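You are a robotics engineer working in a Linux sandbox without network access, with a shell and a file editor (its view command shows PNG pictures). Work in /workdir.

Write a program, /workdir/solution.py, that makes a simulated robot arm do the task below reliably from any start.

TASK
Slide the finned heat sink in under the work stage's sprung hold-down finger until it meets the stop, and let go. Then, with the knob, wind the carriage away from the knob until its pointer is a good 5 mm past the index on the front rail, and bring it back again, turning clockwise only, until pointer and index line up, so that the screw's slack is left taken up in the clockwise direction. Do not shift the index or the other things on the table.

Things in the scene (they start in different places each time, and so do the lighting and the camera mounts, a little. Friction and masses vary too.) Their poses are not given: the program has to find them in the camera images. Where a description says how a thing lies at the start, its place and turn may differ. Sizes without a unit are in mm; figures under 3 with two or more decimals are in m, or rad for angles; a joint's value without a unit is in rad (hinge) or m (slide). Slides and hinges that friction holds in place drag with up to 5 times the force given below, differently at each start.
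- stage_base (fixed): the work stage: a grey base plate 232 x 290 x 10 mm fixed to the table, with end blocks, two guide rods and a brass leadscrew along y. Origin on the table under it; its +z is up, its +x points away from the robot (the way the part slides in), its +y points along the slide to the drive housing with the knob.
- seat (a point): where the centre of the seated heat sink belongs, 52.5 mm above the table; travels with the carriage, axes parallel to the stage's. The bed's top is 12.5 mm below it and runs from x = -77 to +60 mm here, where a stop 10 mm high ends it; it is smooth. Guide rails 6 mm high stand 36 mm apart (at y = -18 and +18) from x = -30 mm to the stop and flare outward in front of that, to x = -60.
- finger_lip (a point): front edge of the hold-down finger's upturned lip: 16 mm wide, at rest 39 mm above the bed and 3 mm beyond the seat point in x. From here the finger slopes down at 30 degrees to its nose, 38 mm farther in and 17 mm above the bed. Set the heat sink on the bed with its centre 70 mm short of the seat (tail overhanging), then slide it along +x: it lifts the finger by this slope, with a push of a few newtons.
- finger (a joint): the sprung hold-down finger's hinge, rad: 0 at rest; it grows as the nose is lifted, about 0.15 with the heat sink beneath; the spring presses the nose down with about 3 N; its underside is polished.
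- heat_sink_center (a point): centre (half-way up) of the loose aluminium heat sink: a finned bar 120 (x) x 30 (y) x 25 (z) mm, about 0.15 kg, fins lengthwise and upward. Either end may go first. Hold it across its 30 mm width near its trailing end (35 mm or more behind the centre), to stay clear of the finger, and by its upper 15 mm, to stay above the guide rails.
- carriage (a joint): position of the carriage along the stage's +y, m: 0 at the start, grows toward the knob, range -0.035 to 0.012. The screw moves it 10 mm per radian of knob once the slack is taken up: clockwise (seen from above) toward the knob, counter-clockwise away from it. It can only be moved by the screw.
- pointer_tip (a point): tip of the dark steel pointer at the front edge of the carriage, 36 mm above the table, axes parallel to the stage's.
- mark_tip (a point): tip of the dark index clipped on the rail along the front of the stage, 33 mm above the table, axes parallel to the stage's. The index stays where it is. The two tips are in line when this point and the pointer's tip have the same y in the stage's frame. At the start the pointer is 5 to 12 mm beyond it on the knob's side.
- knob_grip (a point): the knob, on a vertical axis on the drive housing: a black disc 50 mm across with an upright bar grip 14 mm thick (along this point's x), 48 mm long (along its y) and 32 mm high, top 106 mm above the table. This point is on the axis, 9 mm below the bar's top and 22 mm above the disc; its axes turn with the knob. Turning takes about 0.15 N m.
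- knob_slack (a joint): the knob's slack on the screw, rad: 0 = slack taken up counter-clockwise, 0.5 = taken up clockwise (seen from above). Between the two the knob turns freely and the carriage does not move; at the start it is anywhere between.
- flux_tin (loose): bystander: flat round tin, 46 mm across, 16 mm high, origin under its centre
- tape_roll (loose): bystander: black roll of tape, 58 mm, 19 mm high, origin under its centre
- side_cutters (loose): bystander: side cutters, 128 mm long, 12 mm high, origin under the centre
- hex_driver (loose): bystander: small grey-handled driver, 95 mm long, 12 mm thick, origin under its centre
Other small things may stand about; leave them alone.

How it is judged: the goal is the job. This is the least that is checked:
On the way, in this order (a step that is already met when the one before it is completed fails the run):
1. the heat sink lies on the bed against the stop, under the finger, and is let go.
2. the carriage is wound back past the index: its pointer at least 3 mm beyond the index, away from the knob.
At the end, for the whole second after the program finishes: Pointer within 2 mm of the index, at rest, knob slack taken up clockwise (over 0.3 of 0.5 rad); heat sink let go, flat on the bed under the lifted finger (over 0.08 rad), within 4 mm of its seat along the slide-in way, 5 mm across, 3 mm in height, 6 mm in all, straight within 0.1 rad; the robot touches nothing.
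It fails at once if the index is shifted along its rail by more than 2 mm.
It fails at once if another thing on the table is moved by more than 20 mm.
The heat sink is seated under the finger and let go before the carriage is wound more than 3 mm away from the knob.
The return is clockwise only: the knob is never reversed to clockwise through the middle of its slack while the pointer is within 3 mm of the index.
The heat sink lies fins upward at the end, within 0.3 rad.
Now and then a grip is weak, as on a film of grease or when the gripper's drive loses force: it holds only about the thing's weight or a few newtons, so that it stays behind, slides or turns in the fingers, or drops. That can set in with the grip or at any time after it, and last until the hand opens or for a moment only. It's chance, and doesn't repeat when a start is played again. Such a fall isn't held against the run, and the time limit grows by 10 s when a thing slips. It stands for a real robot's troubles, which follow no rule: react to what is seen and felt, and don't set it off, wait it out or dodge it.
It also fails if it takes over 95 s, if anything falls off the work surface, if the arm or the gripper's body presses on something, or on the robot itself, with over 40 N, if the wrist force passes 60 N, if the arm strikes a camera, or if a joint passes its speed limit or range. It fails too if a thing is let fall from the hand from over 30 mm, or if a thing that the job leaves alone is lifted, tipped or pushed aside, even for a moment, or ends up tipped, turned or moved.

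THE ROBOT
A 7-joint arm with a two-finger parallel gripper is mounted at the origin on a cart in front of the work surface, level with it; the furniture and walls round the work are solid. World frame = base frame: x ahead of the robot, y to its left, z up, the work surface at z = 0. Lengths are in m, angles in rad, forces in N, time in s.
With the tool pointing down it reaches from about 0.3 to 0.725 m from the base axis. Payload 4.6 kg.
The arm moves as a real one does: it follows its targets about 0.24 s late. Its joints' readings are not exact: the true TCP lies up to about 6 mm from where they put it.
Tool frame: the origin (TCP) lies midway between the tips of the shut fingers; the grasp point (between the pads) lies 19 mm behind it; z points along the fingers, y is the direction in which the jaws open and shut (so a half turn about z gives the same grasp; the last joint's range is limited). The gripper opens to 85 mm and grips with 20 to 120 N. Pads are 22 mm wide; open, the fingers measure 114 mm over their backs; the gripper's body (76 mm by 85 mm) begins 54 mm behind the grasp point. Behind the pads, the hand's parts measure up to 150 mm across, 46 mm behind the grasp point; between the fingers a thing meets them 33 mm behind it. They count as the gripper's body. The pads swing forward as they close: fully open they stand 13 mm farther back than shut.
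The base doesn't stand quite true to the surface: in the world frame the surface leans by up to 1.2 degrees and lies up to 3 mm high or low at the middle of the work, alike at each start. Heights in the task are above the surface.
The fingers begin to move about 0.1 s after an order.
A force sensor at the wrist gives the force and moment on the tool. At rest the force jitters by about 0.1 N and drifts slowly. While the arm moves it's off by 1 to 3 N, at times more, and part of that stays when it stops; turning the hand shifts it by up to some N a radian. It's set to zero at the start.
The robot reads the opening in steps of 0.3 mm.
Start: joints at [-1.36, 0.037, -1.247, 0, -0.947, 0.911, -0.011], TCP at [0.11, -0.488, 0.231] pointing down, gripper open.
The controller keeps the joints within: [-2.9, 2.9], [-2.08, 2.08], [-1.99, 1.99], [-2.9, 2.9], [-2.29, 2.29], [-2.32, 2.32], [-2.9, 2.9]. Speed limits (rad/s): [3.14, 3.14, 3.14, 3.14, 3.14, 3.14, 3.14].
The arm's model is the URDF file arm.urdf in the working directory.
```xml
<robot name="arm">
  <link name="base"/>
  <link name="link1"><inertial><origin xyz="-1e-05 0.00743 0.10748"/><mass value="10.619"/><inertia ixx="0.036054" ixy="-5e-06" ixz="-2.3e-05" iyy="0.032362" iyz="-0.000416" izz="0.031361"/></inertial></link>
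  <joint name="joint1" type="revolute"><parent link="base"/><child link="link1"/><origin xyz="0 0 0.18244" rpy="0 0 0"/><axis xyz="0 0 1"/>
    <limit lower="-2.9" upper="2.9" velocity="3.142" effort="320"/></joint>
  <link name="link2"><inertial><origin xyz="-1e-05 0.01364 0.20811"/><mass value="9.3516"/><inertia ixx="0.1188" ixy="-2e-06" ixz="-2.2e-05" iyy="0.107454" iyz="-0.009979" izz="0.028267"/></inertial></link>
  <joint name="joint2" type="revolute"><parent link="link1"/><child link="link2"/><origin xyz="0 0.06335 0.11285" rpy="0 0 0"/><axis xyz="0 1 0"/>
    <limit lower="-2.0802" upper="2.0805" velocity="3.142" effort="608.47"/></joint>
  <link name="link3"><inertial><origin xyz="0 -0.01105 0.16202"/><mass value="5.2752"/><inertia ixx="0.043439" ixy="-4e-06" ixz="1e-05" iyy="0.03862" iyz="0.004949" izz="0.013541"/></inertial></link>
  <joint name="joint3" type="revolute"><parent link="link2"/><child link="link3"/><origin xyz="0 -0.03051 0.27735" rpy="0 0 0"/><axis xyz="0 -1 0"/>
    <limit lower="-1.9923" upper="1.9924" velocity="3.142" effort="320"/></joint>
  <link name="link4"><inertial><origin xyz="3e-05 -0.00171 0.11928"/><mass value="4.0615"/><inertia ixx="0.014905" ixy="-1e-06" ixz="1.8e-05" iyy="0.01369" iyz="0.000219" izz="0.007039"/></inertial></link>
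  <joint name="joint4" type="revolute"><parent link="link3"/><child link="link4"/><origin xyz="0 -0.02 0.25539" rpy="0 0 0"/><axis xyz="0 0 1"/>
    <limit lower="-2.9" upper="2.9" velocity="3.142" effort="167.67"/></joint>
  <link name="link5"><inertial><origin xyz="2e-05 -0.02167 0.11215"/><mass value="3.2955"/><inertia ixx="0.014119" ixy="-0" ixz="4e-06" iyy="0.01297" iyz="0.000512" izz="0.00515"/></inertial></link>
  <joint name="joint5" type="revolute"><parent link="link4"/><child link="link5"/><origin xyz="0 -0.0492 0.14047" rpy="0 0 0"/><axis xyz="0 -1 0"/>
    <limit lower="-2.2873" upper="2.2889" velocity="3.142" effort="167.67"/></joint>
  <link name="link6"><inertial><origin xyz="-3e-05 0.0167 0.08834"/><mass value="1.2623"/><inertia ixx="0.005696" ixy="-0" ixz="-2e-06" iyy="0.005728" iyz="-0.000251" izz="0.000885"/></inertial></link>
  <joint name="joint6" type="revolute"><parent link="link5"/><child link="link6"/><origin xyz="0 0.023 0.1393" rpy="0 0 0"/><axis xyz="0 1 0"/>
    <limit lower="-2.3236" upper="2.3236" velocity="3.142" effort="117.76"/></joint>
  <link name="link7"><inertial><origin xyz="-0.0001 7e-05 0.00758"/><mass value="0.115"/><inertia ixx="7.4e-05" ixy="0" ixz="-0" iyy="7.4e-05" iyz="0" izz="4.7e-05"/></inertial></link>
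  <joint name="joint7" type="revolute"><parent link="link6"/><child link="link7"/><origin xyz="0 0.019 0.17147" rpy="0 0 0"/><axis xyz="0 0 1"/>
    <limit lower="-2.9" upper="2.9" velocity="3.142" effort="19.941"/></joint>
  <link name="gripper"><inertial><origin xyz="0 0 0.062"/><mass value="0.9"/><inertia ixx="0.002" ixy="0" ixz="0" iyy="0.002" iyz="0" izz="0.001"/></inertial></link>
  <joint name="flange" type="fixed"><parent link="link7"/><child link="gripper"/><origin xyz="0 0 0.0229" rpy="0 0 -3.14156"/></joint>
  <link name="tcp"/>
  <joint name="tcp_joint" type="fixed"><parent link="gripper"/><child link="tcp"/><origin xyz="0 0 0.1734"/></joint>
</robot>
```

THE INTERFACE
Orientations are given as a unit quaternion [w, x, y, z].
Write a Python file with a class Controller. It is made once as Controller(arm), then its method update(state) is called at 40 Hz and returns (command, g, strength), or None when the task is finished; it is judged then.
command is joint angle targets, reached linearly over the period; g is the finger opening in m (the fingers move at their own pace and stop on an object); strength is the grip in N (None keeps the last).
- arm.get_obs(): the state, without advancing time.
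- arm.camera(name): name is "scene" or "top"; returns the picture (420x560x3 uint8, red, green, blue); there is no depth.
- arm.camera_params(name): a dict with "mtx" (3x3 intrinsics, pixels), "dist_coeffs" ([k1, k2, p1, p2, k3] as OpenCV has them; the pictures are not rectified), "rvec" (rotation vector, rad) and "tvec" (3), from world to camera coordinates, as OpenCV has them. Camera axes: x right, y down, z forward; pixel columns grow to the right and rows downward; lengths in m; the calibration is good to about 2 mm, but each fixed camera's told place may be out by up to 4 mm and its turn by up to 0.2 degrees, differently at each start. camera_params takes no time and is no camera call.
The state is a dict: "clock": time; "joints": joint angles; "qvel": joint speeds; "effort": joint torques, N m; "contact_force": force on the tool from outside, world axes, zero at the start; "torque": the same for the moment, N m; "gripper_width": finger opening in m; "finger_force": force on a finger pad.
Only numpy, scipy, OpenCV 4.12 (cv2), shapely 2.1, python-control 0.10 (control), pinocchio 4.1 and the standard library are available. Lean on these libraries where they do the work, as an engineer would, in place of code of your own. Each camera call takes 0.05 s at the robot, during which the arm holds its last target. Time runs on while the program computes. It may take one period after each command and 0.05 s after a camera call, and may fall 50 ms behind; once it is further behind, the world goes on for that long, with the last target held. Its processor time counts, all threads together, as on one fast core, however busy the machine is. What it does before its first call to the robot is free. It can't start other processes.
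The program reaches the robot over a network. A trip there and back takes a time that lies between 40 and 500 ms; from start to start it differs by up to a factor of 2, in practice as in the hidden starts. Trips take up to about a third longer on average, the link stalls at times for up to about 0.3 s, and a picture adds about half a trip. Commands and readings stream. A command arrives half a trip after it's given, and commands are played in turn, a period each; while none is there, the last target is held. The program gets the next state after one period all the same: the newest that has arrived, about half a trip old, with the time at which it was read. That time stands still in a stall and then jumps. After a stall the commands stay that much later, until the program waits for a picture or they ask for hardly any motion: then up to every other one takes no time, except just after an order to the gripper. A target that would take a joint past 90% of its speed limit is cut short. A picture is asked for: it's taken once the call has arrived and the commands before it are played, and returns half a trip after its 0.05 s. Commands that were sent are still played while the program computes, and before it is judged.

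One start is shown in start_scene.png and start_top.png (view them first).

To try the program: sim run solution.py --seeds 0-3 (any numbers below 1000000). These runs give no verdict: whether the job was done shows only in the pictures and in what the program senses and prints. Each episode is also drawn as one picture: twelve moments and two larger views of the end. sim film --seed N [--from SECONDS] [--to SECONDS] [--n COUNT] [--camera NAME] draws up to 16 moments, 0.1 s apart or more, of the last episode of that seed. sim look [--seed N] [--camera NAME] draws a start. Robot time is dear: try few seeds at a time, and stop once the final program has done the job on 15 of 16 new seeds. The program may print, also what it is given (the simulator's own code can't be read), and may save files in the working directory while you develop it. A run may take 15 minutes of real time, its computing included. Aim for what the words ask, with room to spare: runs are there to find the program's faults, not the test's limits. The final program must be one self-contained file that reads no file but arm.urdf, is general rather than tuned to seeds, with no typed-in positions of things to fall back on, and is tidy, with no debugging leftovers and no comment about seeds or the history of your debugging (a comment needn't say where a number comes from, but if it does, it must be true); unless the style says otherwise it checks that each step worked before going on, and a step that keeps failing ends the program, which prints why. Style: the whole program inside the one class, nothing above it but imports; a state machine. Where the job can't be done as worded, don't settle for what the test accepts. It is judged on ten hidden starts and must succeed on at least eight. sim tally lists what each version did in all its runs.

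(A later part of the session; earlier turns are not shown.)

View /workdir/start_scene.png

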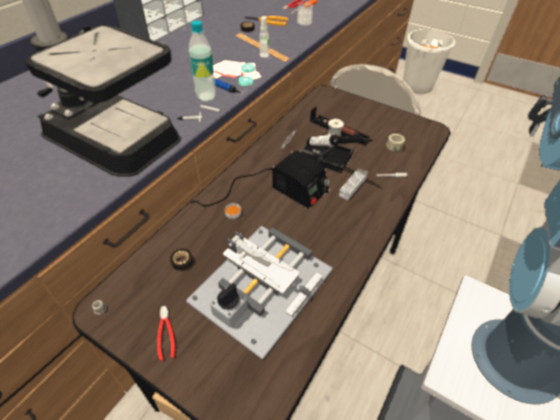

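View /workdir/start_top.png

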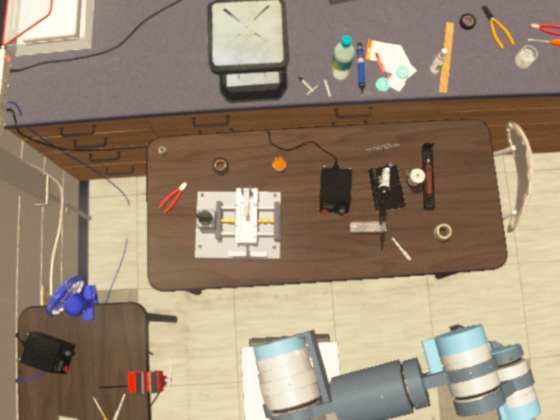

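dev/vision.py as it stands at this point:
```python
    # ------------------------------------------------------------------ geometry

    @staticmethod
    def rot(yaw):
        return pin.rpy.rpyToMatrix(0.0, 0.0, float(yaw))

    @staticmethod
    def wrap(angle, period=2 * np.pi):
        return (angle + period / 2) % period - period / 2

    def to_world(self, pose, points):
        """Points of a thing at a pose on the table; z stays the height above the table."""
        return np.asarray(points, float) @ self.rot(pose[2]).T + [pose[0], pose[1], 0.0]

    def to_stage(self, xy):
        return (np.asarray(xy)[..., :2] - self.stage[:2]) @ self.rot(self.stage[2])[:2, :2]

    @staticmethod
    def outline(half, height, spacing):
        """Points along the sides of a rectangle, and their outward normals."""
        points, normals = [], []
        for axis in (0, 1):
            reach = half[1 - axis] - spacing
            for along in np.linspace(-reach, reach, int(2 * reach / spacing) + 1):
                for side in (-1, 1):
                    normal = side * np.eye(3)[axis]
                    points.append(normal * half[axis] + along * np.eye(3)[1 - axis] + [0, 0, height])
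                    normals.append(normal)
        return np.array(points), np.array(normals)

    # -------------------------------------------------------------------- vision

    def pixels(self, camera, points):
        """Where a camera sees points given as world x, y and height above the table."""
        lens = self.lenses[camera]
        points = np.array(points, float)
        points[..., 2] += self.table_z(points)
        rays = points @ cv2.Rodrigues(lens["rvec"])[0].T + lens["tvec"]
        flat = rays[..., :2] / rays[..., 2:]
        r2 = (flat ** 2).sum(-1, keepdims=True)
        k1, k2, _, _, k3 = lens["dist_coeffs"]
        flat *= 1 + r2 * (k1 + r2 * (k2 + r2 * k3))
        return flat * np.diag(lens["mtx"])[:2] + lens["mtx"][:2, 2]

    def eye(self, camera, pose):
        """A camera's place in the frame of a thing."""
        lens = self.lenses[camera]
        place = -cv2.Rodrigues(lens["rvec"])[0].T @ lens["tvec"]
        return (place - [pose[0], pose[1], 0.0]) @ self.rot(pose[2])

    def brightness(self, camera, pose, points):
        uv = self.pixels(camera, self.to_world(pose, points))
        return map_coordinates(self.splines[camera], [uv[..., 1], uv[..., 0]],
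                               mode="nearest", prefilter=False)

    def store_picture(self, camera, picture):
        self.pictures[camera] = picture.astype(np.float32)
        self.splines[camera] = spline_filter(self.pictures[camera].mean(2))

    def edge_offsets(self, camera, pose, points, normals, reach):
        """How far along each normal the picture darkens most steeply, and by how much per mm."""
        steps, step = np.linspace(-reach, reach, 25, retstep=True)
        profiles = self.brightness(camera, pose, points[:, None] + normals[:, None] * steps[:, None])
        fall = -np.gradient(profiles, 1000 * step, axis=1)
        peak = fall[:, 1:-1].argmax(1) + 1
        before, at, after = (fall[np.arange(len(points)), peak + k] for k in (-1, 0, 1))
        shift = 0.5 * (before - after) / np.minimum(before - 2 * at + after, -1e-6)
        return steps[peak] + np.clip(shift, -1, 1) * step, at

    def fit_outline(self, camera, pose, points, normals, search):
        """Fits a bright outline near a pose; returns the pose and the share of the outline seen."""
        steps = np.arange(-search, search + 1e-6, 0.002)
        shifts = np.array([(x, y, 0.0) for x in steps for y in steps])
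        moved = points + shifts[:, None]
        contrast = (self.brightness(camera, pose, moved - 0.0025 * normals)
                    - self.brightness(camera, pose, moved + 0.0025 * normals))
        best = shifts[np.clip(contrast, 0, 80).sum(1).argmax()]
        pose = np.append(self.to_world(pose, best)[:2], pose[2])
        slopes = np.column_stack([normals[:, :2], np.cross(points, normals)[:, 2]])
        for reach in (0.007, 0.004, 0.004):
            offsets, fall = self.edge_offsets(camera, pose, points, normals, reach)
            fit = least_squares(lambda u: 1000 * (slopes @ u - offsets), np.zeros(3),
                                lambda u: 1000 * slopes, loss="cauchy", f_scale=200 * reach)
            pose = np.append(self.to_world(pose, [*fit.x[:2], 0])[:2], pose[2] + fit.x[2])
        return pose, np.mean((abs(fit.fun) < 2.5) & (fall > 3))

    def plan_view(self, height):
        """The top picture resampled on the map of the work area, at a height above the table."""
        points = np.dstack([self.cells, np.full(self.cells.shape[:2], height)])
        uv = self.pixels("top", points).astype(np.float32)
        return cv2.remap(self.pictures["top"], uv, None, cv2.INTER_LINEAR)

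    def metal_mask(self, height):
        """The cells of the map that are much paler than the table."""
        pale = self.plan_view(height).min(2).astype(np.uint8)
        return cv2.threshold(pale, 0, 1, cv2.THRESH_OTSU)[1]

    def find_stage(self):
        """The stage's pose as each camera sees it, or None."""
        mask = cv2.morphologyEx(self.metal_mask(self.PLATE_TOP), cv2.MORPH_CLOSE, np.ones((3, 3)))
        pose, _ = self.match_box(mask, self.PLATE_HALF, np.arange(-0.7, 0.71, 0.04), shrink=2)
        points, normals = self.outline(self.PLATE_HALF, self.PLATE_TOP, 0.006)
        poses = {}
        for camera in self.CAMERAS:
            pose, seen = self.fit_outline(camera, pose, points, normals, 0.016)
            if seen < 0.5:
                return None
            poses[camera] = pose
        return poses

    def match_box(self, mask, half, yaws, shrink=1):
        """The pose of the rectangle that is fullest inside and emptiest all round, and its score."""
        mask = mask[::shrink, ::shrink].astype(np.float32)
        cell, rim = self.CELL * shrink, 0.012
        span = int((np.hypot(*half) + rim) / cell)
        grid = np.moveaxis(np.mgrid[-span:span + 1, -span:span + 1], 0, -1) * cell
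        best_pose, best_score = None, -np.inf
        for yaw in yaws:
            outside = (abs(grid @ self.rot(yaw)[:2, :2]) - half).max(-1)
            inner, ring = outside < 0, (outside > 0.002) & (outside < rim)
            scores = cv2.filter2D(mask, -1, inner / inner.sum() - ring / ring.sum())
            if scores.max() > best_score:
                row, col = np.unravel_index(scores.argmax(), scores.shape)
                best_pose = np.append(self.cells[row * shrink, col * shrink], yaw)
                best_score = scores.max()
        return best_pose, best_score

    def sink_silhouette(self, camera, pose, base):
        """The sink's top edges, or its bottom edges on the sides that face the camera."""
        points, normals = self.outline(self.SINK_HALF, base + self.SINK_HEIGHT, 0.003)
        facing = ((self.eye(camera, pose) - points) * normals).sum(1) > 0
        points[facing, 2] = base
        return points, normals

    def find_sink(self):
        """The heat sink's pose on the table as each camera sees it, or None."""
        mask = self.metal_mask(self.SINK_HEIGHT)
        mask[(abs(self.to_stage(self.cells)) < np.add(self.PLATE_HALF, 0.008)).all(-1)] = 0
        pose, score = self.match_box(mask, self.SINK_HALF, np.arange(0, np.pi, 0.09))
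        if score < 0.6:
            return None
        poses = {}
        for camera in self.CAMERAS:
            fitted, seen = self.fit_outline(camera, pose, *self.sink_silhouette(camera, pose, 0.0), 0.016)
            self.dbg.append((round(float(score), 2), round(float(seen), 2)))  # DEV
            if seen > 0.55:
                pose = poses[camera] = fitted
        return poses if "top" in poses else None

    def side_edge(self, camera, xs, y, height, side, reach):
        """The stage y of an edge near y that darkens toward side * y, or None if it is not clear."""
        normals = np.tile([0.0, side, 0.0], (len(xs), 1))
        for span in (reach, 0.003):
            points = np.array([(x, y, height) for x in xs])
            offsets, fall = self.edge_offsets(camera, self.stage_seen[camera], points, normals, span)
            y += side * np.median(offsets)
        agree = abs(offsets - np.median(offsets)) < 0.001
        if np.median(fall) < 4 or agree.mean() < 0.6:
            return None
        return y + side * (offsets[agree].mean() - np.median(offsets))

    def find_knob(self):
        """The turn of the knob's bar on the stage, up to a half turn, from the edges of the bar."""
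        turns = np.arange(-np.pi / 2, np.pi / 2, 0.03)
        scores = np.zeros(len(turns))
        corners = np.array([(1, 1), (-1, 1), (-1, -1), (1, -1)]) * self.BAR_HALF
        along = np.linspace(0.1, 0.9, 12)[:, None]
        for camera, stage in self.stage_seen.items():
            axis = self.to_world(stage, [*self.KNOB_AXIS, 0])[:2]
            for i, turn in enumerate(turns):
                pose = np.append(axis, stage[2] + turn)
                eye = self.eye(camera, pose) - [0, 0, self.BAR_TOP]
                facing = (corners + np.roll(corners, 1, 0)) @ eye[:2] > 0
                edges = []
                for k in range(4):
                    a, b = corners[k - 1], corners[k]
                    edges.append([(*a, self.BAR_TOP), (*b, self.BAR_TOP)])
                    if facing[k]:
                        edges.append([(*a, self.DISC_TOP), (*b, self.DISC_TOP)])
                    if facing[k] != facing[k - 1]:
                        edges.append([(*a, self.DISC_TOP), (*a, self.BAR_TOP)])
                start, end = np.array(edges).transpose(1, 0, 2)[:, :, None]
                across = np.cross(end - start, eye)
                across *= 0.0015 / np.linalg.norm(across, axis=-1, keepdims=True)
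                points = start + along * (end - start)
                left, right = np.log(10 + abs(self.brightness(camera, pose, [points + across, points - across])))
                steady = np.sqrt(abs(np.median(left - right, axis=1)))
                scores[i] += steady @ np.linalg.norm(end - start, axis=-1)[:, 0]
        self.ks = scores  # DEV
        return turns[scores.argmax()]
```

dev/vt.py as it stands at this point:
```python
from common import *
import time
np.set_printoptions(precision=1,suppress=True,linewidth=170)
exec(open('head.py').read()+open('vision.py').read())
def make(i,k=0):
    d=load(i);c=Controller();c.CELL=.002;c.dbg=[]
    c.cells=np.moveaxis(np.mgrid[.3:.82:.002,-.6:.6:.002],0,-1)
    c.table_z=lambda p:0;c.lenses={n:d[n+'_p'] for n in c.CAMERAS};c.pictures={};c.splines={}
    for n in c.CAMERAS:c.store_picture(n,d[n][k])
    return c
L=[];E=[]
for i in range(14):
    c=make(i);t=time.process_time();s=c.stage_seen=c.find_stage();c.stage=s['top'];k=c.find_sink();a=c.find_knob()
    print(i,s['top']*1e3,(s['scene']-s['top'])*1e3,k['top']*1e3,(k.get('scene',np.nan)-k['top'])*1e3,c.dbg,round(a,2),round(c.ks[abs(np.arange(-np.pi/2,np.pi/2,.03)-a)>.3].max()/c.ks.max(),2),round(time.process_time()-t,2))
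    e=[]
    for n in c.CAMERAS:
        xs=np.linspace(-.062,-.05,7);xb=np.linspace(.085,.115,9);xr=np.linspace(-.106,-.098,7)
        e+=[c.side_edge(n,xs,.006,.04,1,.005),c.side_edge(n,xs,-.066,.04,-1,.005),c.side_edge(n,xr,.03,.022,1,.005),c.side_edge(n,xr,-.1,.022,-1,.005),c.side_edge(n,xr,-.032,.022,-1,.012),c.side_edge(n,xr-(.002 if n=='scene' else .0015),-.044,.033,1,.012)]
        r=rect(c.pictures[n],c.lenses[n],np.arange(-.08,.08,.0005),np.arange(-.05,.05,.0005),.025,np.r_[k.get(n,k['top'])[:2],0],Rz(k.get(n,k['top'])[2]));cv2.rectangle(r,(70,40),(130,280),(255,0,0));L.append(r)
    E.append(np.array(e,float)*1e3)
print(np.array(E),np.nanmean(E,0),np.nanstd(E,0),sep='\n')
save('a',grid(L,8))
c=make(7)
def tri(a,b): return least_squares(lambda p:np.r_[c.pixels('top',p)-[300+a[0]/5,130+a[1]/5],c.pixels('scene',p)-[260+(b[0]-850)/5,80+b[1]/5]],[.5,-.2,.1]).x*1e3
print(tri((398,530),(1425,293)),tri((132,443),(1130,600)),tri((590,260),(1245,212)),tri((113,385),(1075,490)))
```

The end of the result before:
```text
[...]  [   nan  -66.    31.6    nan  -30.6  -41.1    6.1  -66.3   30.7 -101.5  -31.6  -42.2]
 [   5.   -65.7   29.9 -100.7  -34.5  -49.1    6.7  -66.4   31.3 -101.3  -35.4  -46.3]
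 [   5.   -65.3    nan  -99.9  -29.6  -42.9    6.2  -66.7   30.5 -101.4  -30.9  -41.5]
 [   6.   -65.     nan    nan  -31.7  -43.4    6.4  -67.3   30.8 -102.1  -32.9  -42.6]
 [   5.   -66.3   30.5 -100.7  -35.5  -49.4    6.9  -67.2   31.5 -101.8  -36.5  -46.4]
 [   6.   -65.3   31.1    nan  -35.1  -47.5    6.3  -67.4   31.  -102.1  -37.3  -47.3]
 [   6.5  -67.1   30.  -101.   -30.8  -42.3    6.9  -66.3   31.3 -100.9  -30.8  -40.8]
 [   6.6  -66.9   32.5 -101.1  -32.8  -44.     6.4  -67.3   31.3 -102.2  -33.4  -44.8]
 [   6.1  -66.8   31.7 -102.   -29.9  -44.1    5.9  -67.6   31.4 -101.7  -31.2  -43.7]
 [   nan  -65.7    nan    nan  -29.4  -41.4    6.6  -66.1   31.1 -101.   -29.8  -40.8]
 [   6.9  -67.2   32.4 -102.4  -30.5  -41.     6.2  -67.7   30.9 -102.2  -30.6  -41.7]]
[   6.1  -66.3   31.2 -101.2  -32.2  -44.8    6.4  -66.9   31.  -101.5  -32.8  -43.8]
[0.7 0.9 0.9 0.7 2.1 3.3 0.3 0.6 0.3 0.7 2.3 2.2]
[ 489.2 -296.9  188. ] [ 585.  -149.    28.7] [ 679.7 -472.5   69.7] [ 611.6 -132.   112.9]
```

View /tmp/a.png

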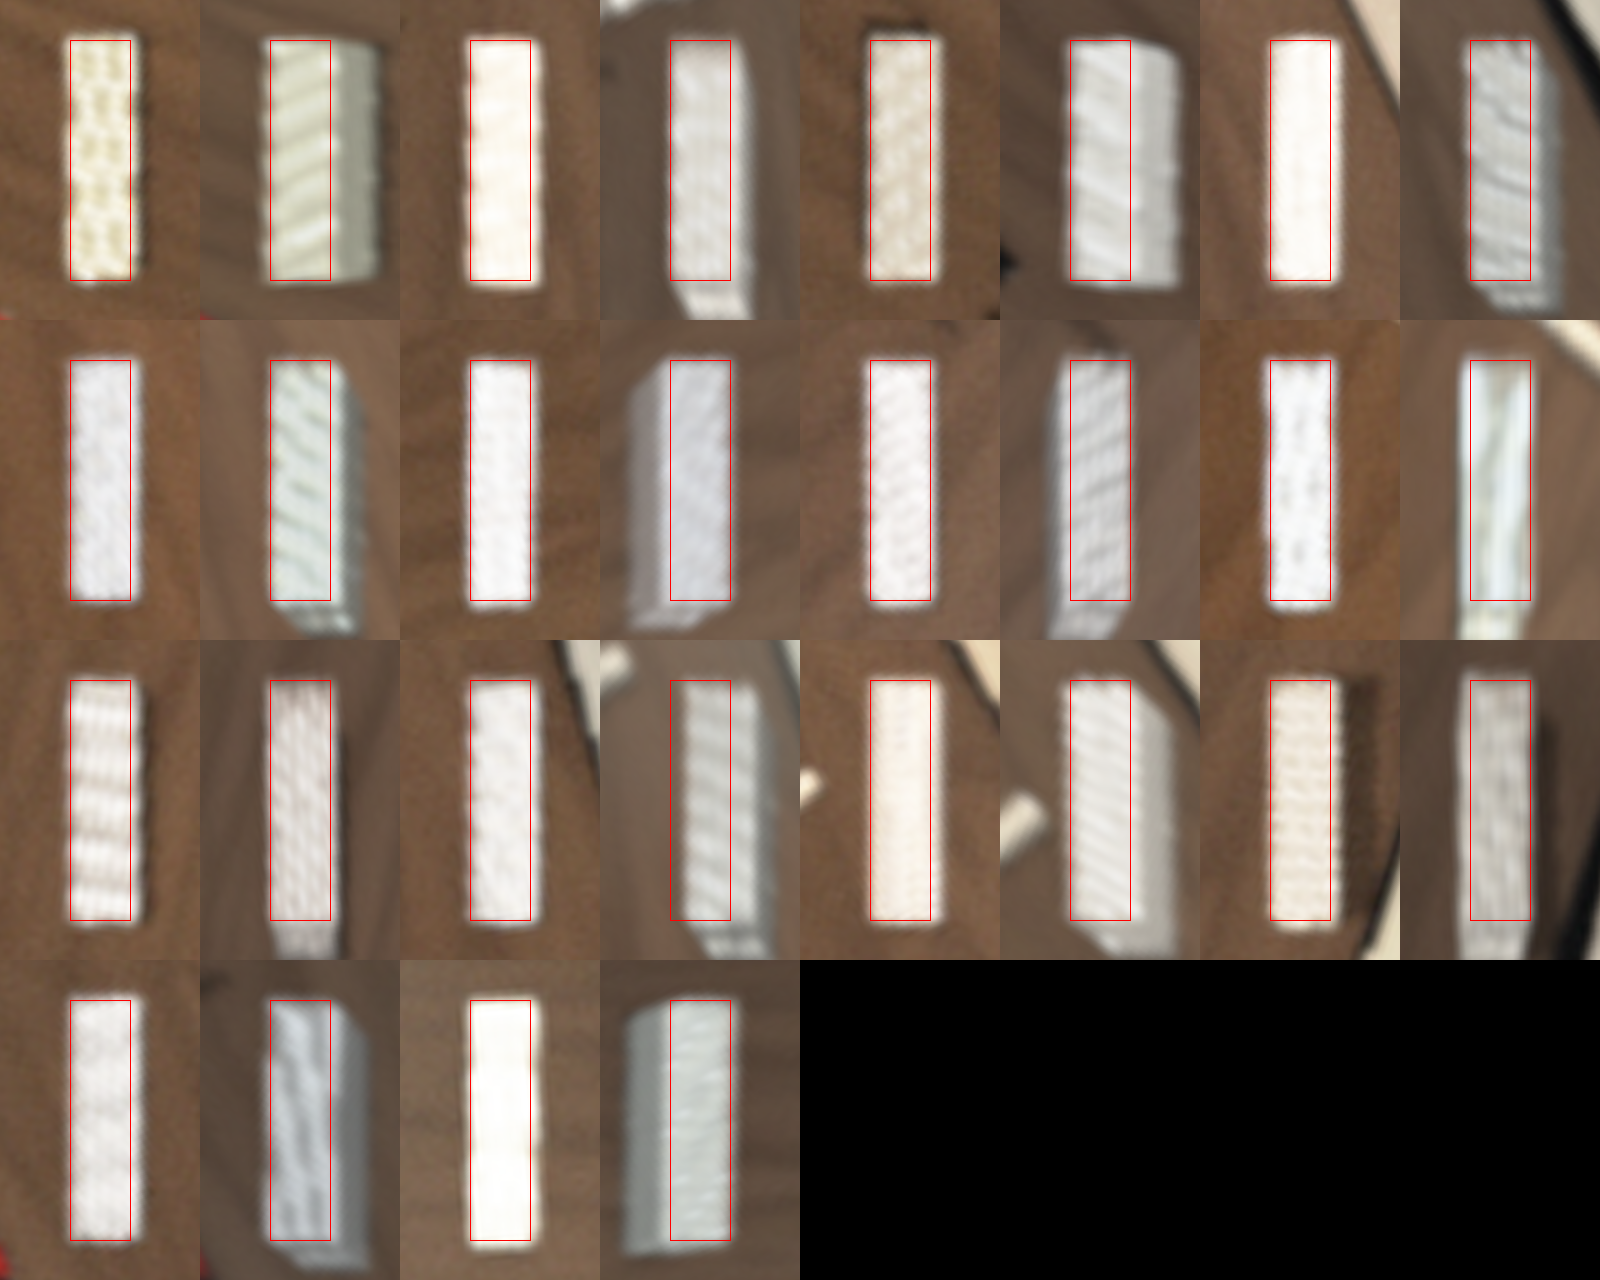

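```bash
cd /workdir/dev; python3 - <<'E'
s=open('vision.py').read()
s=s[:s.index('    def find_knob')]+'''    def find_knob(self):
        """The turn of the knob's bar on the stage, up to a half turn.

        Draws the knob at every turn, each face in one shade, and takes the drawing
        that explains the pictures best.
        """
        turns = np.arange(-np.pi / 2, np.pi / 2, 0.04)
        misfit = np.zeros(len(turns))
        span, mm = 60, 0.001
        grid = np.moveaxis(np.mgrid[-span:span + 1, -span:span + 1], 0, -1) * mm
        radius = np.linalg.norm(grid, axis=-1)
        bar = np.array([(1, 1), (-1, 1), (-1, -1), (1, -1)]) * self.BAR_HALF
        rim = np.array([self.rot(a)[:2, 0] for a in np.arange(0, 2 * np.pi, 0.2)]) * self.DISC_RADIUS

        def paint(labels, corners, label):
            hull = cv2.convexHull(np.int32(16 * (np.vstack(corners)[:, [1, 0]] / mm + span)))
            return cv2.fillConvexPoly(labels, hull, label, shift=4)

        for camera, stage in self.stage_seen.items():
            pose = np.append(self.to_world(stage, [*self.KNOB_AXIS, 0])[:2], stage[2])
            eye = self.eye(camera, pose)
            lean = (self.BAR_TOP - self.DISC_TOP) / (eye[2] - self.BAR_TOP)
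            shade = self.brightness(camera, pose, np.dstack([grid, np.full_like(radius, self.DISC_TOP)]))
            area = paint(np.zeros(radius.shape, np.uint8), [rim, rim + lean * (rim - eye[:2])], 1) > 0
            shade = np.minimum(shade, np.percentile(shade[radius < 0.02], 80) + 20)[area]
            for i, turn in enumerate(turns):
                foot = bar @ self.rot(turn)[:2, :2].T
                head = foot + lean * (foot - eye[:2])
                labels = np.uint8(radius < self.DISC_RADIUS)
                for k in range(4):
                    if (foot[k - 1] + foot[k]) @ eye[:2] > 0:
                        paint(labels, [foot[[k - 1, k]], head[[k - 1, k]]], 2 + k % 2)
                paint(labels, [head], 1)
                faces = cv2.GaussianBlur(np.eye(4)[labels], (0, 0), 2)[area]
                faces[:, 0] = np.minimum(3 * faces[:, 0], 1)
                faces[:, 1:] *= (1 - faces[:, :1]) / (faces[:, 1:].sum(1, keepdims=True) + 1e-9)
                misfit[i] += np.log(np.var(shade - faces @ np.linalg.lstsq(faces, shade)[0]))
        self.ks = misfit  # DEV
        return turns[misfit.argmin()]
'''
a=s.index('    def sink_silhouette');b=s.index('    def side_edge')
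s=s[:a]+'''    def find_sink(self):
        """The pose of the heat sink where it lies on the table, or None."""
        mask = self.metal_mask(self.SINK_HEIGHT)
        mask[(abs(self.to_stage(self.cells)) < np.add(self.PLATE_HALF, 0.008)).all(-1)] = 0
        pose, score = self.match_box(mask, self.SINK_HALF, np.arange(0, np.pi, 0.09))
        points, normals = self.outline(self.SINK_HALF, self.SINK_HEIGHT, 0.003)
        # On the sides that face the camera, the silhouette is the bottom edge.
        points[((self.eye("top", pose) - points) * normals).sum(1) > 0, 2] = 0.0
        pose, seen = self.fit_outline("top", pose, points + self.GLARE * normals, normals, 0.008)
        if score < 0.6 or seen < 0.5:
            return None
        return pose + self.stage - self.stage_seen["top"]

'''+s[b:]
open('vision.py','w').write(s)
h=open('head.py').read().replace("    LEAD,","    DISC_RADIUS = 0.025\n    GLARE = 0.0012\n    LEAD,");open('head.py','w').write(h)
v=open('vt.py').read();open('vt0.py','w').write(v[:v.index('L=[];E')])
E
cat > vt.py <<'E'
from vt0 import *
C=[]
for i in range(14):
    c=make(i);t=time.process_time();s=c.stage_seen=c.find_stage();c.stage=s['top'];k=c.find_sink();a=c.find_knob();C.append(c)
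    print(i,k*1e3,round(a,2),round(c.ks[abs(np.arange(-np.pi/2,np.pi/2,.04)-a)>.3].min()-c.ks.min(),2),round(time.process_time()-t,2))
for ax in [(.01,.107),(.01,.108),(.01,.109),(.01,.11),(.009,.108),(.011,.108)]:
    r=[]
    for c in C: c.KNOB_AXIS=ax;c.find_knob();r.append(c.ks.min())
    print(ax,np.mean(r))
E
python3 vt.py
cat > probe.py <<'E'
import numpy as np, pinocchio as pin, pickle, time
class Controller:
    def __init__(s,arm):
        s.m=pin.buildModelFromUrdf('arm.urdf');s.d=s.m.createData();s.f=s.m.getFrameId('tcp');s.g=s.run();s.log=[];s.q=None
    def fk(s,q):
        pin.framesForwardKinematics(s.m,s.d,q);return s.d.oMf[s.f].copy()
    def update(s,st):
        s.st=st;T=s.fk(st['joints']);s.p=T.translation
        if s.q is None: s.q=st['joints'].copy();s.q0=s.q.copy();s.c=np.r_[s.p,np.arctan2(T.rotation[1,0],T.rotation[0,0])];print(s.c)
        try: next(s.g)
        except StopIteration:
            np.save('data/probe_%d.npy'%time.time(),s.log);return None
        R=pin.rpy.rpyToMatrix(np.pi,0,s.c[3])
        for _ in range(3):
            T=s.fk(s.q);e=np.r_[s.c[:3]-T.translation,pin.log3(R@T.rotation.T)]
            J=pin.computeFrameJacobian(s.m,s.d,s.q,s.f,pin.LOCAL_WORLD_ALIGNED);Ji=np.linalg.pinv(J)
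            s.q=s.q+Ji@e+(np.eye(7)-Ji@J)@((s.q0-s.q)*[0,1,1,1,1,1,0])*.05
        s.log.append(np.r_[st['clock'],s.c[:3],s.p,st['contact_force'],st['torque']])
        return s.q,0.0,40
    def mv(s,t,T):
        a=s.c.copy()
        for u in np.linspace(0,1,int(T*40)):
            s.c=a+(np.array(t)-a)*u**3*(10-15*u+6*u*u);yield
    def run(s):
        for x,y,z in[(.39,-.45,0),(.40,.03,0),(.64,0,0),(.45,.34,.01)]:
            yield from s.mv([x,y,.08,0],2.2)
            yield from s.mv([x,y,z+.014,0],1)
            yield from s.mv(s.c,.7)
            f0=s.st['contact_force'].copy()
            while s.st['contact_force'][2]-f0[2]<3 and s.c[2]>z-.015:
                s.c[2]-=.005/40;yield
            print(x,y,(s.p[2]-z)*1e3,(s.c[2]-z)*1e3)
            yield from s.mv(s.c,.7)
            yield from s.mv([x,y,.13 if x>.6 else .08,0],1)
E
cd ..; sim run dev/probe.py --seeds 4; sim run dev/probe.py --seeds 7; python3 -c "import matplotlib"
```

```text
0 [ 487.7 -122.   359. ] -0.17 0.9 0.54
1 [ 459.  -266.1 1444.3] -0.29 0.23 0.52
2 [ 522.1 -112.3  634.7] -0.21 0.24 0.52
3 [ 405.6 -173.7 1124.1] -0.13 0.93 0.52
4 [ 439.7 -160.5 1144.1] -0.37 0.76 0.51
5 [ 467.1 -190.  2728.2] -0.25 0.55 0.52
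6 [ 449.  -229.6 2194.4] -0.21 0.97 0.53
7 [ 441.2 -326.8 1980.3] -0.29 0.75 0.53
8 [ 479.7 -106.6 1775.1] -0.29 0.83 0.54
9 [ 406.4 -300.  1265. ] -0.17 0.73 0.54
10 [ 414.3 -337.4 1000.2] -0.41 0.59 0.54
11 [ 395.5 -278.3 1887. ] -0.29 0.3 0.53
12 [ 504.6 -178.4 1034.6] -0.37 0.83 0.54
13 [ 468.1 -122.1 3089.6] -0.37 0.54 0.55
(0.01, 0.107) 8.030364884718058
(0.01, 0.108) 8.39268658240486
(0.01, 0.109) 8.808789660473092
(0.01, 0.11) 9.201351055887093
(0.009, 0.108) 8.468156006333666
(0.011, 0.108) 8.500003336718715
seed 4: ran (33.77 s)
  peaks (forces smoothed over 0.04 s; joint_speed as a share of its limit): {'wrist_N': 42.33, 'joint_speed': 0.27}
  printed:
    [ 0.10997534 -0.48756052  0.23104593 -1.34900223]
    0.39 -0.45 0.8274849088270864 -1.7500000000000138
    0.4 0.03 1.2640068628088086 -0.37500000000001305
    0.64 0 7.169831261100157 5.624999999999991
    0.45 0.34 3.9675512337583405 2.37499999999999
seed 4 drawn, picture: /workdir/pics/film_15_4.png
1 run
seed 7: stopped at 20.10 s: the force at the wrist passed 60 N (20.1 s)
  peaks (forces smoothed over 0.04 s; joint_speed as a share of its limit): {'wrist_N': 67.54, 'joint_speed': 0.27}
  printed:
    [ 0.10997151 -0.48756174  0.23104536 -1.34900934]
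    0.39 -0.45 0.8309055426244105 -0.875000000000013
    0.4 0.03 1.2620081885547085 -0.37500000000001305
seed 7 drawn, picture: /workdir/pics/film_16_7.png
1 run
```

```bash
cd /workdir; python3 -c "
import numpy as np,glob,matplotlib.pyplot as P
L=np.load(glob.glob('data/probe*')[0]);t=L[:,0]
f,a=P.subplots(4,1,figsize=(16,12))
a[0].plot(t,L[:,[3,6]]*1e3);a[0].set_ylim(-5,25);a[1].plot(t,(L[:,4:7]-L[:,1:4])*1e3);a[1].set_ylim(-3,3);a[2].plot(t,L[:,7:10]);a[2].set_ylim(-6,6);a[3].plot(t,L[:,10:13]);a[3].set_ylim(-.4,.4)
[x.grid() for x in a];P.tight_layout();P.savefig('/tmp/a.png')
np.set_printoptions(precision=2,suppress=True,linewidth=150)
for i in np.where(np.diff((L[:,9]>6)*1)>0)[0]: print((L[i-4:i+36:3]*np.r_[1,[1e3]*6,[1]*6])[:,[0,3,6,7,8,9]].T)
"
```

View /tmp/a.png

View /workdir/pics/film_15_4.png

```text
[[ 6.92  6.98  7.06  7.13  7.22  7.28  7.37  7.43  7.51  7.59  7.67  7.73  7.8   7.88]
 [-1.38 -1.75 -1.75 -1.75 -1.75 -1.75 -1.75 -1.75 -1.75 -1.75 -1.75 -1.74 -1.    1.8 ]
 [ 1.28  0.95  0.8   0.75  0.71  0.68  0.64  0.62  0.61  0.6   0.6   0.6   0.6   0.6 ]
 [ 2.51  2.91  0.77 -0.47 -2.29 -3.32 -5.02 -6.21 -6.84 -7.68 -7.68 -7.75 -7.78 -7.53]
 [-0.65 -0.78  0.91  1.7   3.36  4.53  6.18  7.16  7.94  7.85  8.23  8.41  8.6   8.27]
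 [ 0.41  0.34  8.12 13.21 19.86 24.7  31.48 35.28 37.44 39.03 39.6  40.02 40.29 40.29]]
[[15.39 15.47 15.54 15.62 15.69 15.77 15.84 15.92 15.98 15.98 16.14 16.21 16.28 16.36]
 [-0.   -0.38 -0.38 -0.38 -0.38 -0.38 -0.38 -0.38 -0.38 -0.38 -0.38 -0.36  0.36  3.11]
 [ 1.66  1.29  1.19  1.13  1.08  1.06  1.05  1.04  1.04  1.04  1.04  1.04  1.04  1.04]
 [ 2.64  1.83 -0.8  -3.36 -6.   -7.3  -8.32 -8.27 -8.51 -8.51 -9.11 -9.13 -8.76 -9.15]
 [-0.76 -0.18 -0.6  -0.45 -0.73 -1.13 -0.91 -0.97 -1.03 -1.03 -1.14 -1.09 -1.01 -0.95]
 [ 0.39  2.94 12.82 21.08 29.43 33.79 36.19 37.15 37.93 37.93 38.29 38.36 38.48 38.43]]
[[22.69 22.77 22.83 22.92 22.99 23.06 23.14 23.22 23.29 23.36 23.43 23.5  23.59 23.66]
 [ 5.87  5.62  5.62  5.62  5.62  5.62  5.62  5.62  5.62  5.62  5.62  5.78  7.77 13.33]
 [ 7.53  7.17  7.11  7.06  7.03  7.02  7.02  7.01  7.01  7.01  7.01  7.01  7.01  7.01]
 [ 2.25  1.68 -0.16 -2.22 -3.8  -4.61 -5.23 -5.33 -5.77 -5.82 -5.92 -5.98 -5.81 -5.92]
 [-0.26  0.14 -0.08  0.08  0.31  0.31  0.09  0.25  0.3   0.2   0.18  0.47  0.23  0.18]
 [-0.05  3.12  7.55 13.13 16.8  18.41 19.77 20.35 20.73 20.85 20.82 20.94 20.99 20.78]]
[[30.62 30.68 30.76 30.83 30.92 30.99 31.06 31.13 31.21 31.29 31.36 31.44 31.52 31.59]
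 [12.62 12.37 12.37 12.37 12.37 12.37 12.37 12.37 12.37 12.37 12.37 12.46 13.54 16.56]
 [14.28 13.97 13.91 13.86 13.83 13.82 13.81 13.81 13.81 13.81 13.8  13.8  13.81 13.8 ]
 [ 2.25  1.53 -0.35 -2.22 -3.64 -4.3  -4.69 -4.73 -4.98 -5.18 -4.89 -5.17 -5.19 -5.16]
 [ 0.23  0.18 -0.98 -1.53 -3.31 -3.67 -3.79 -4.03 -4.21 -4.24 -4.32 -4.19 -4.22 -4.34]
 [-0.03  3.31  9.08 15.07 19.58 22.01 22.96 23.63 23.89 24.4  24.48 24.26 24.32 24.01]]
```

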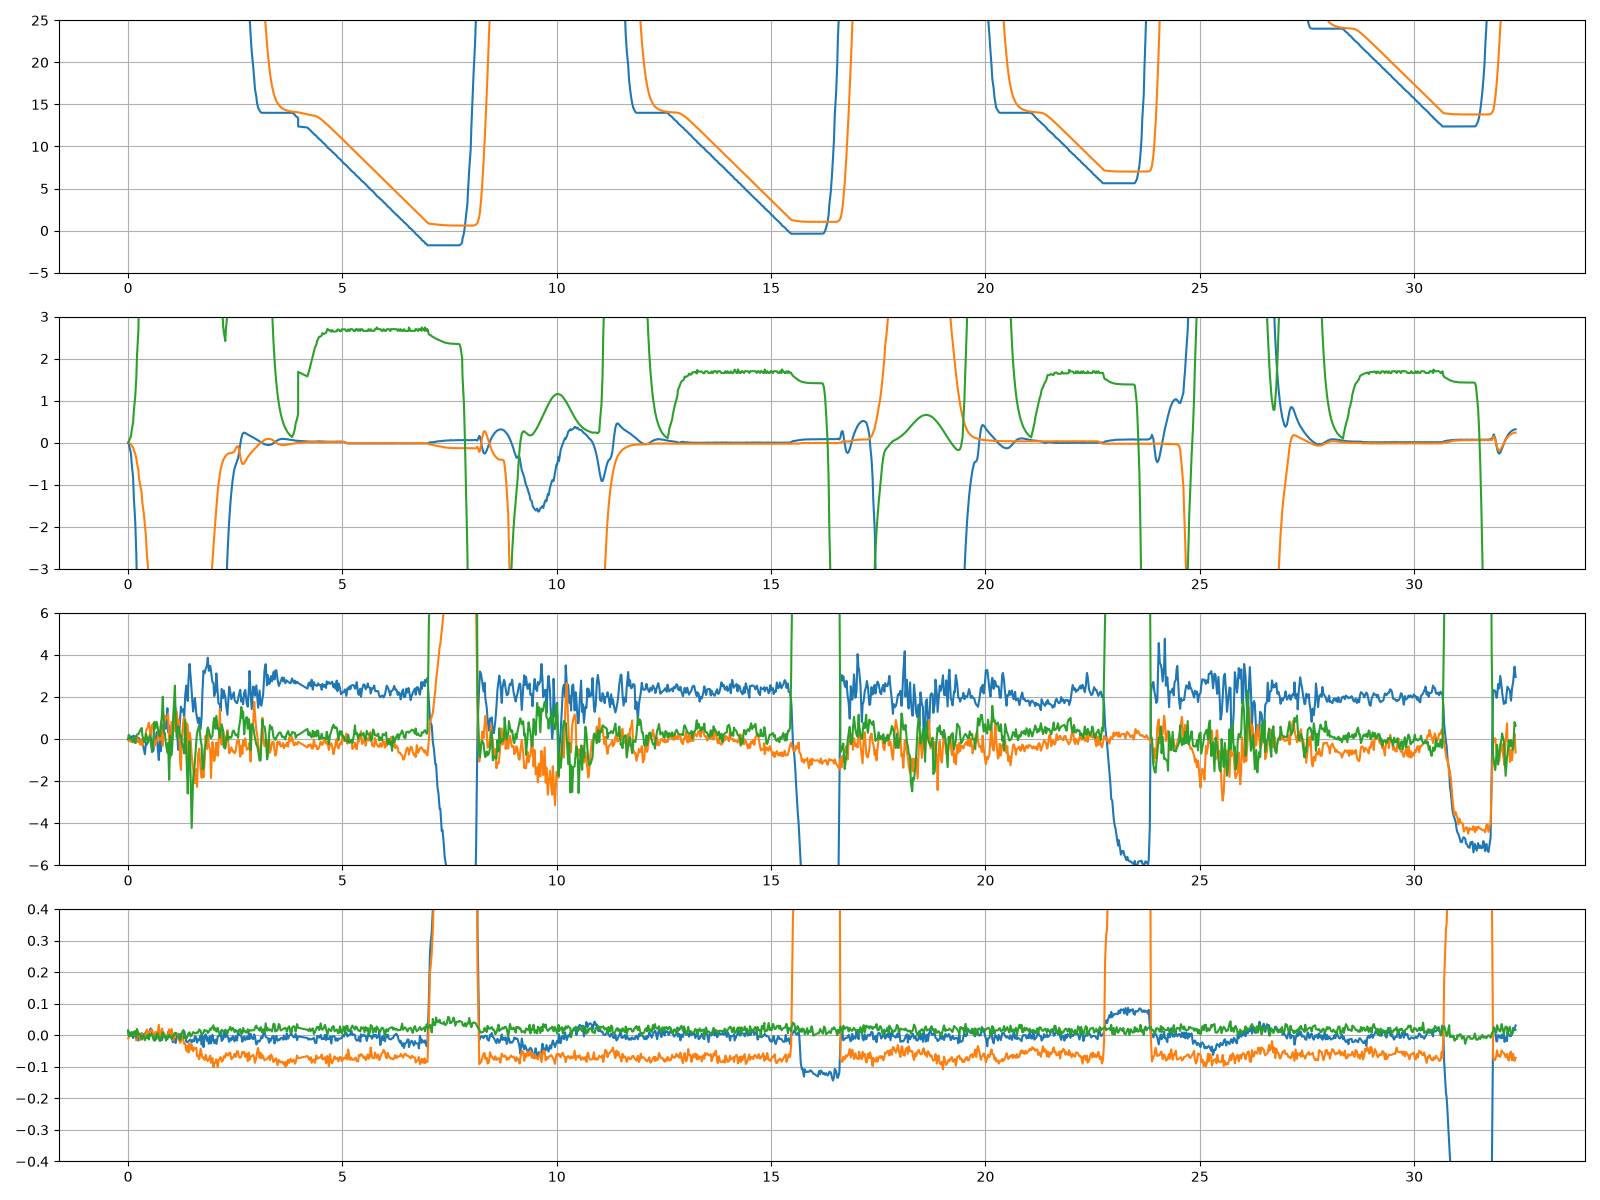

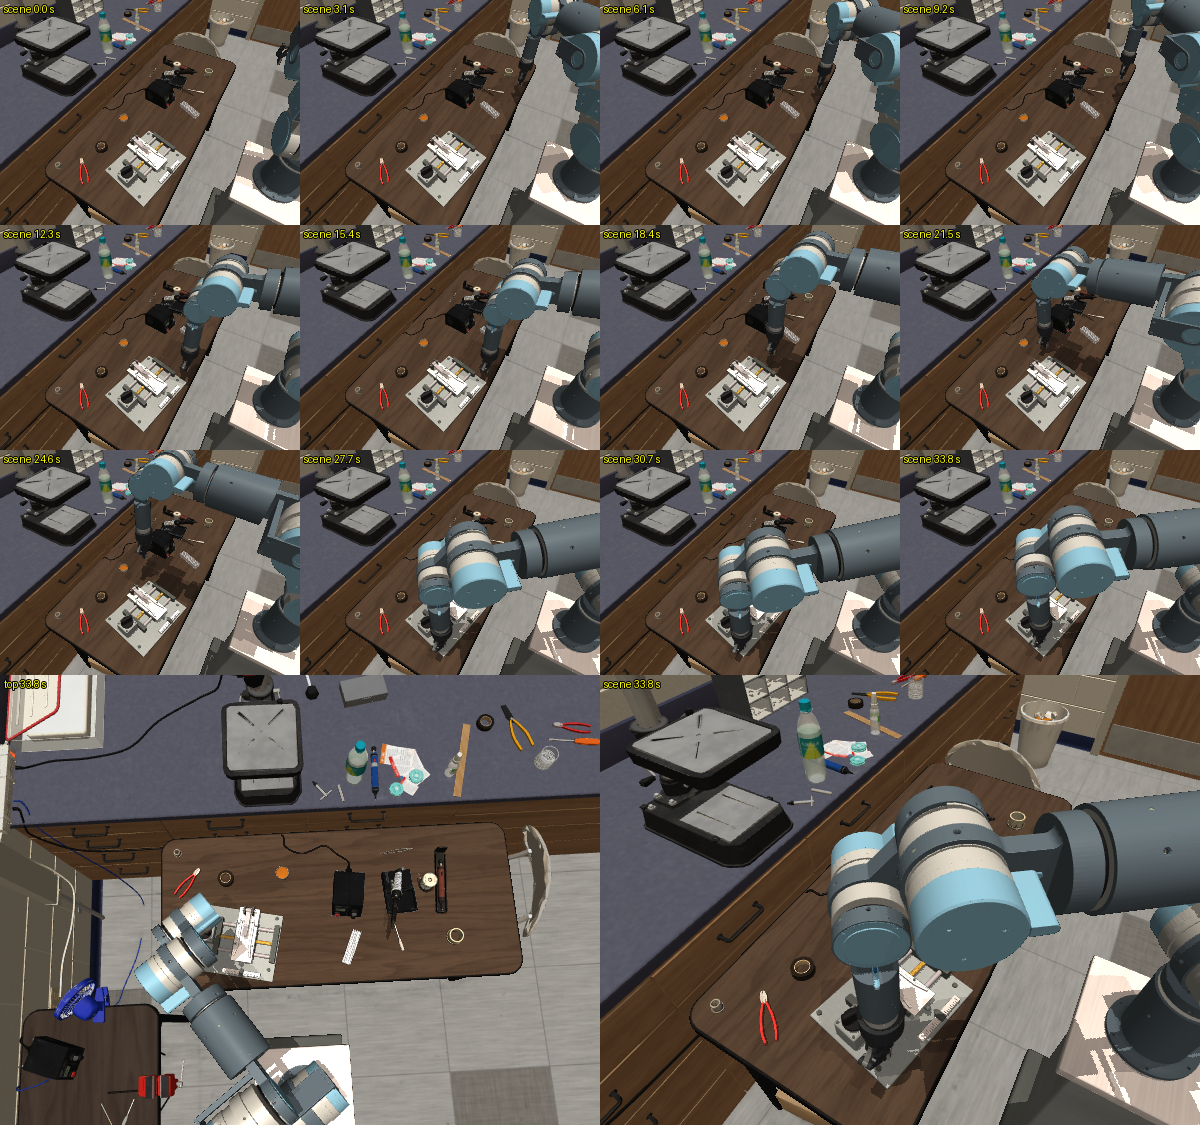

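```bash
cd /workdir/dev; python3 - <<'E'
s=open('vision.py').read()
s=s.replace('''        """Where a camera sees points given as world x, y and height above the table."""
        lens = self.lenses[camera]
        points = np.array(points, float)
        points[..., 2] += self.table_z(points)
        rays = points @ cv2.Rodrigues(lens["rvec"])[0].T + lens["tvec"]
''','''        """Where a camera sees points of the table frame."""
        lens, mount = self.lenses[camera], self.mounts[camera]
        rays = (points - mount.translation) @ mount.rotation
''').replace('''        lens = self.lenses[camera]
        place = -cv2.Rodrigues(lens["rvec"])[0].T @ lens["tvec"]
        return (place - [''','''        return (self.mounts[camera].translation - [''').replace('to_world','to_table').replace("Points of a thing at a pose on the table; z stays the height above the table.","Points of a thing at a pose, in the table frame.")
open('vision.py','w').write(s)
v=open('vt0.py').read().replace("def make(i,k=0):","def make(i,k=0,z=.002):").replace("    for n in c.CAMERAS:c.store","    T=pin.SE3(pin.rpy.rpyToMatrix(.0027,-.0194,0),np.array([0,0,z-.0194*.52]));c.mounts={n:(pin.SE3(cv2.Rodrigues(l['rvec'])[0],l['tvec'])*T).inverse() for n,l in c.lenses.items()}\n    for n in c.CAMERAS:c.store")
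open('vt0.py','w').write(v)
E
cat > vt.py <<'E'
from vt0 import *
for z in (0,.003):
  C=[];D=[];E=[]
  for i in range(14):
    c=make(i,0,z);s=c.stage_seen=c.find_stage();c.stage=s['top'];C.append(c);D.append(s['scene']-s['top']);e=[]
    for n in c.CAMERAS:
        xs=np.linspace(-.062,-.05,7);xb=np.linspace(.085,.115,9);xr=np.linspace(-.106,-.098,7)
        e+=[c.side_edge(n,xs,.006,.04,1,.005),c.side_edge(n,xs,-.066,.04,-1,.005),c.side_edge(n,xb,.006,.04,1,.005),c.side_edge(n,xr,.03,.022,1,.005),c.side_edge(n,xr,-.1,.022,-1,.005),c.side_edge(n,xr,-.032,.022,-1,.012),c.side_edge(n,xr-.002,-.044,.033,1,.012)]
    E.append(np.array(e,float)*1e3)
  print(z,np.mean(D,0)*1e3,np.std(D,0)*1e3);print(np.nanmean(E,0),np.nanstd(E,0),sep='\n')
print(np.array(E))
A=[np.mean([c.brightness(n,c.stage_seen[n],np.dstack([*np.mgrid[.06:-.04:-.0002,.16:.06:-.0002][:,:500,:500],np.full((500,500),.074)])) for c in C],0).astype(np.uint8) for n in c.CAMERAS]
for a in A: cv2.circle(a,(260,250),125,255)
save('a',np.hstack(A))
E
python3 vt.py
```

View /tmp/a.png

View /workdir/pics/film_16_7.png

```text
0 [-0.6  1.2  1.1] [5.1 2.4 3.1]
[   6.2  -66.1    6.8   31.2 -101.   -31.9  -44.6    6.4  -67.1    6.3   30.8 -102.2  -33.3  -44.3]
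[0.7 0.8 0.5 1.1 0.7 2.1 3.3 0.4 0.7 0.4 0.3 0.7 2.2 2.2]
0.003 [-0.9  2.6  1. ] [5.2 2.4 3. ]
[   6.3  -65.9    6.8   31.2 -100.8  -31.8  -44.5    6.8  -66.4    6.7   31.1 -101.4  -32.7  -43.7]
[0.7 0.8 0.5 1.1 0.7 2.2 3.3 0.3 0.7 0.4 0.3 0.7 2.3 2.2]
[[   6.6  -65.4    6.3   30.8 -100.7  -31.3  -43.5    6.9  -66.1    7.    31.1 -100.6  -30.8  -43.6]
 [   7.1  -66.9    7.     nan -101.2  -33.5  -45.7    6.8  -67.1    6.8   30.4 -102.3  -34.3  -44.9]
 [   6.7  -66.8    6.7   32.  -101.5  -34.2  -51.3    6.9  -65.2    6.7   31.   -99.9  -34.2  -46.7]
 [   nan  -65.5    7.3   31.9    nan  -30.2  -40.6    6.5  -65.6    6.2   30.8 -101.1  -31.3  -41.8]
 [   5.4  -65.3    6.8   29.6 -100.3  -34.1  -48.6    7.1  -65.8    7.2   31.5 -101.1  -35.2  -46. ]
 [   5.4    nan    nan   29.5  -99.4  -29.1  -42.1    6.6  -66.3    6.5   30.7 -101.4  -30.7  -41.4]
 [   6.1  -64.6    nan    nan    nan    nan  -43.2    6.8  -66.9    6.6   30.8 -102.   -32.8  -42.5]
 [   5.   -66.1    6.4   30.7 -100.3  -35.2  -49.4    7.2  -66.7    7.3   31.5 -101.5  -36.3  -46.2]
 [   6.1  -64.9    7.4   31.2    nan  -34.8  -47.3    6.8  -66.7    6.5   31.  -101.6  -37.   -46.8]
 [   7.   -66.4    6.1   30.4 -100.4  -30.3  -41.6    7.5  -65.5    7.5   31.6 -100.5  -30.3  -40.3]
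 [   nan  -66.6    6.9   32.7 -100.8  -32.5  -43.8    6.6  -67.1    6.7   31.2 -102.5  -33.5  -44.8]
 [   6.5  -66.2    6.7   31.9 -101.5  -29.5  -43.6    6.   -67.5    5.8   31.3 -102.3  -31.6  -44. ]
 [   nan    nan    nan    nan    nan  -29.1  -41.     7.   -65.8    6.7   31.3 -101.1  -29.7  -40.6]
 [   7.2  -66.7    7.7   32.5 -102.   -30.2  -40.7    6.6  -67.3    6.4   30.8 -102.3  -30.6  -41.6]]
```

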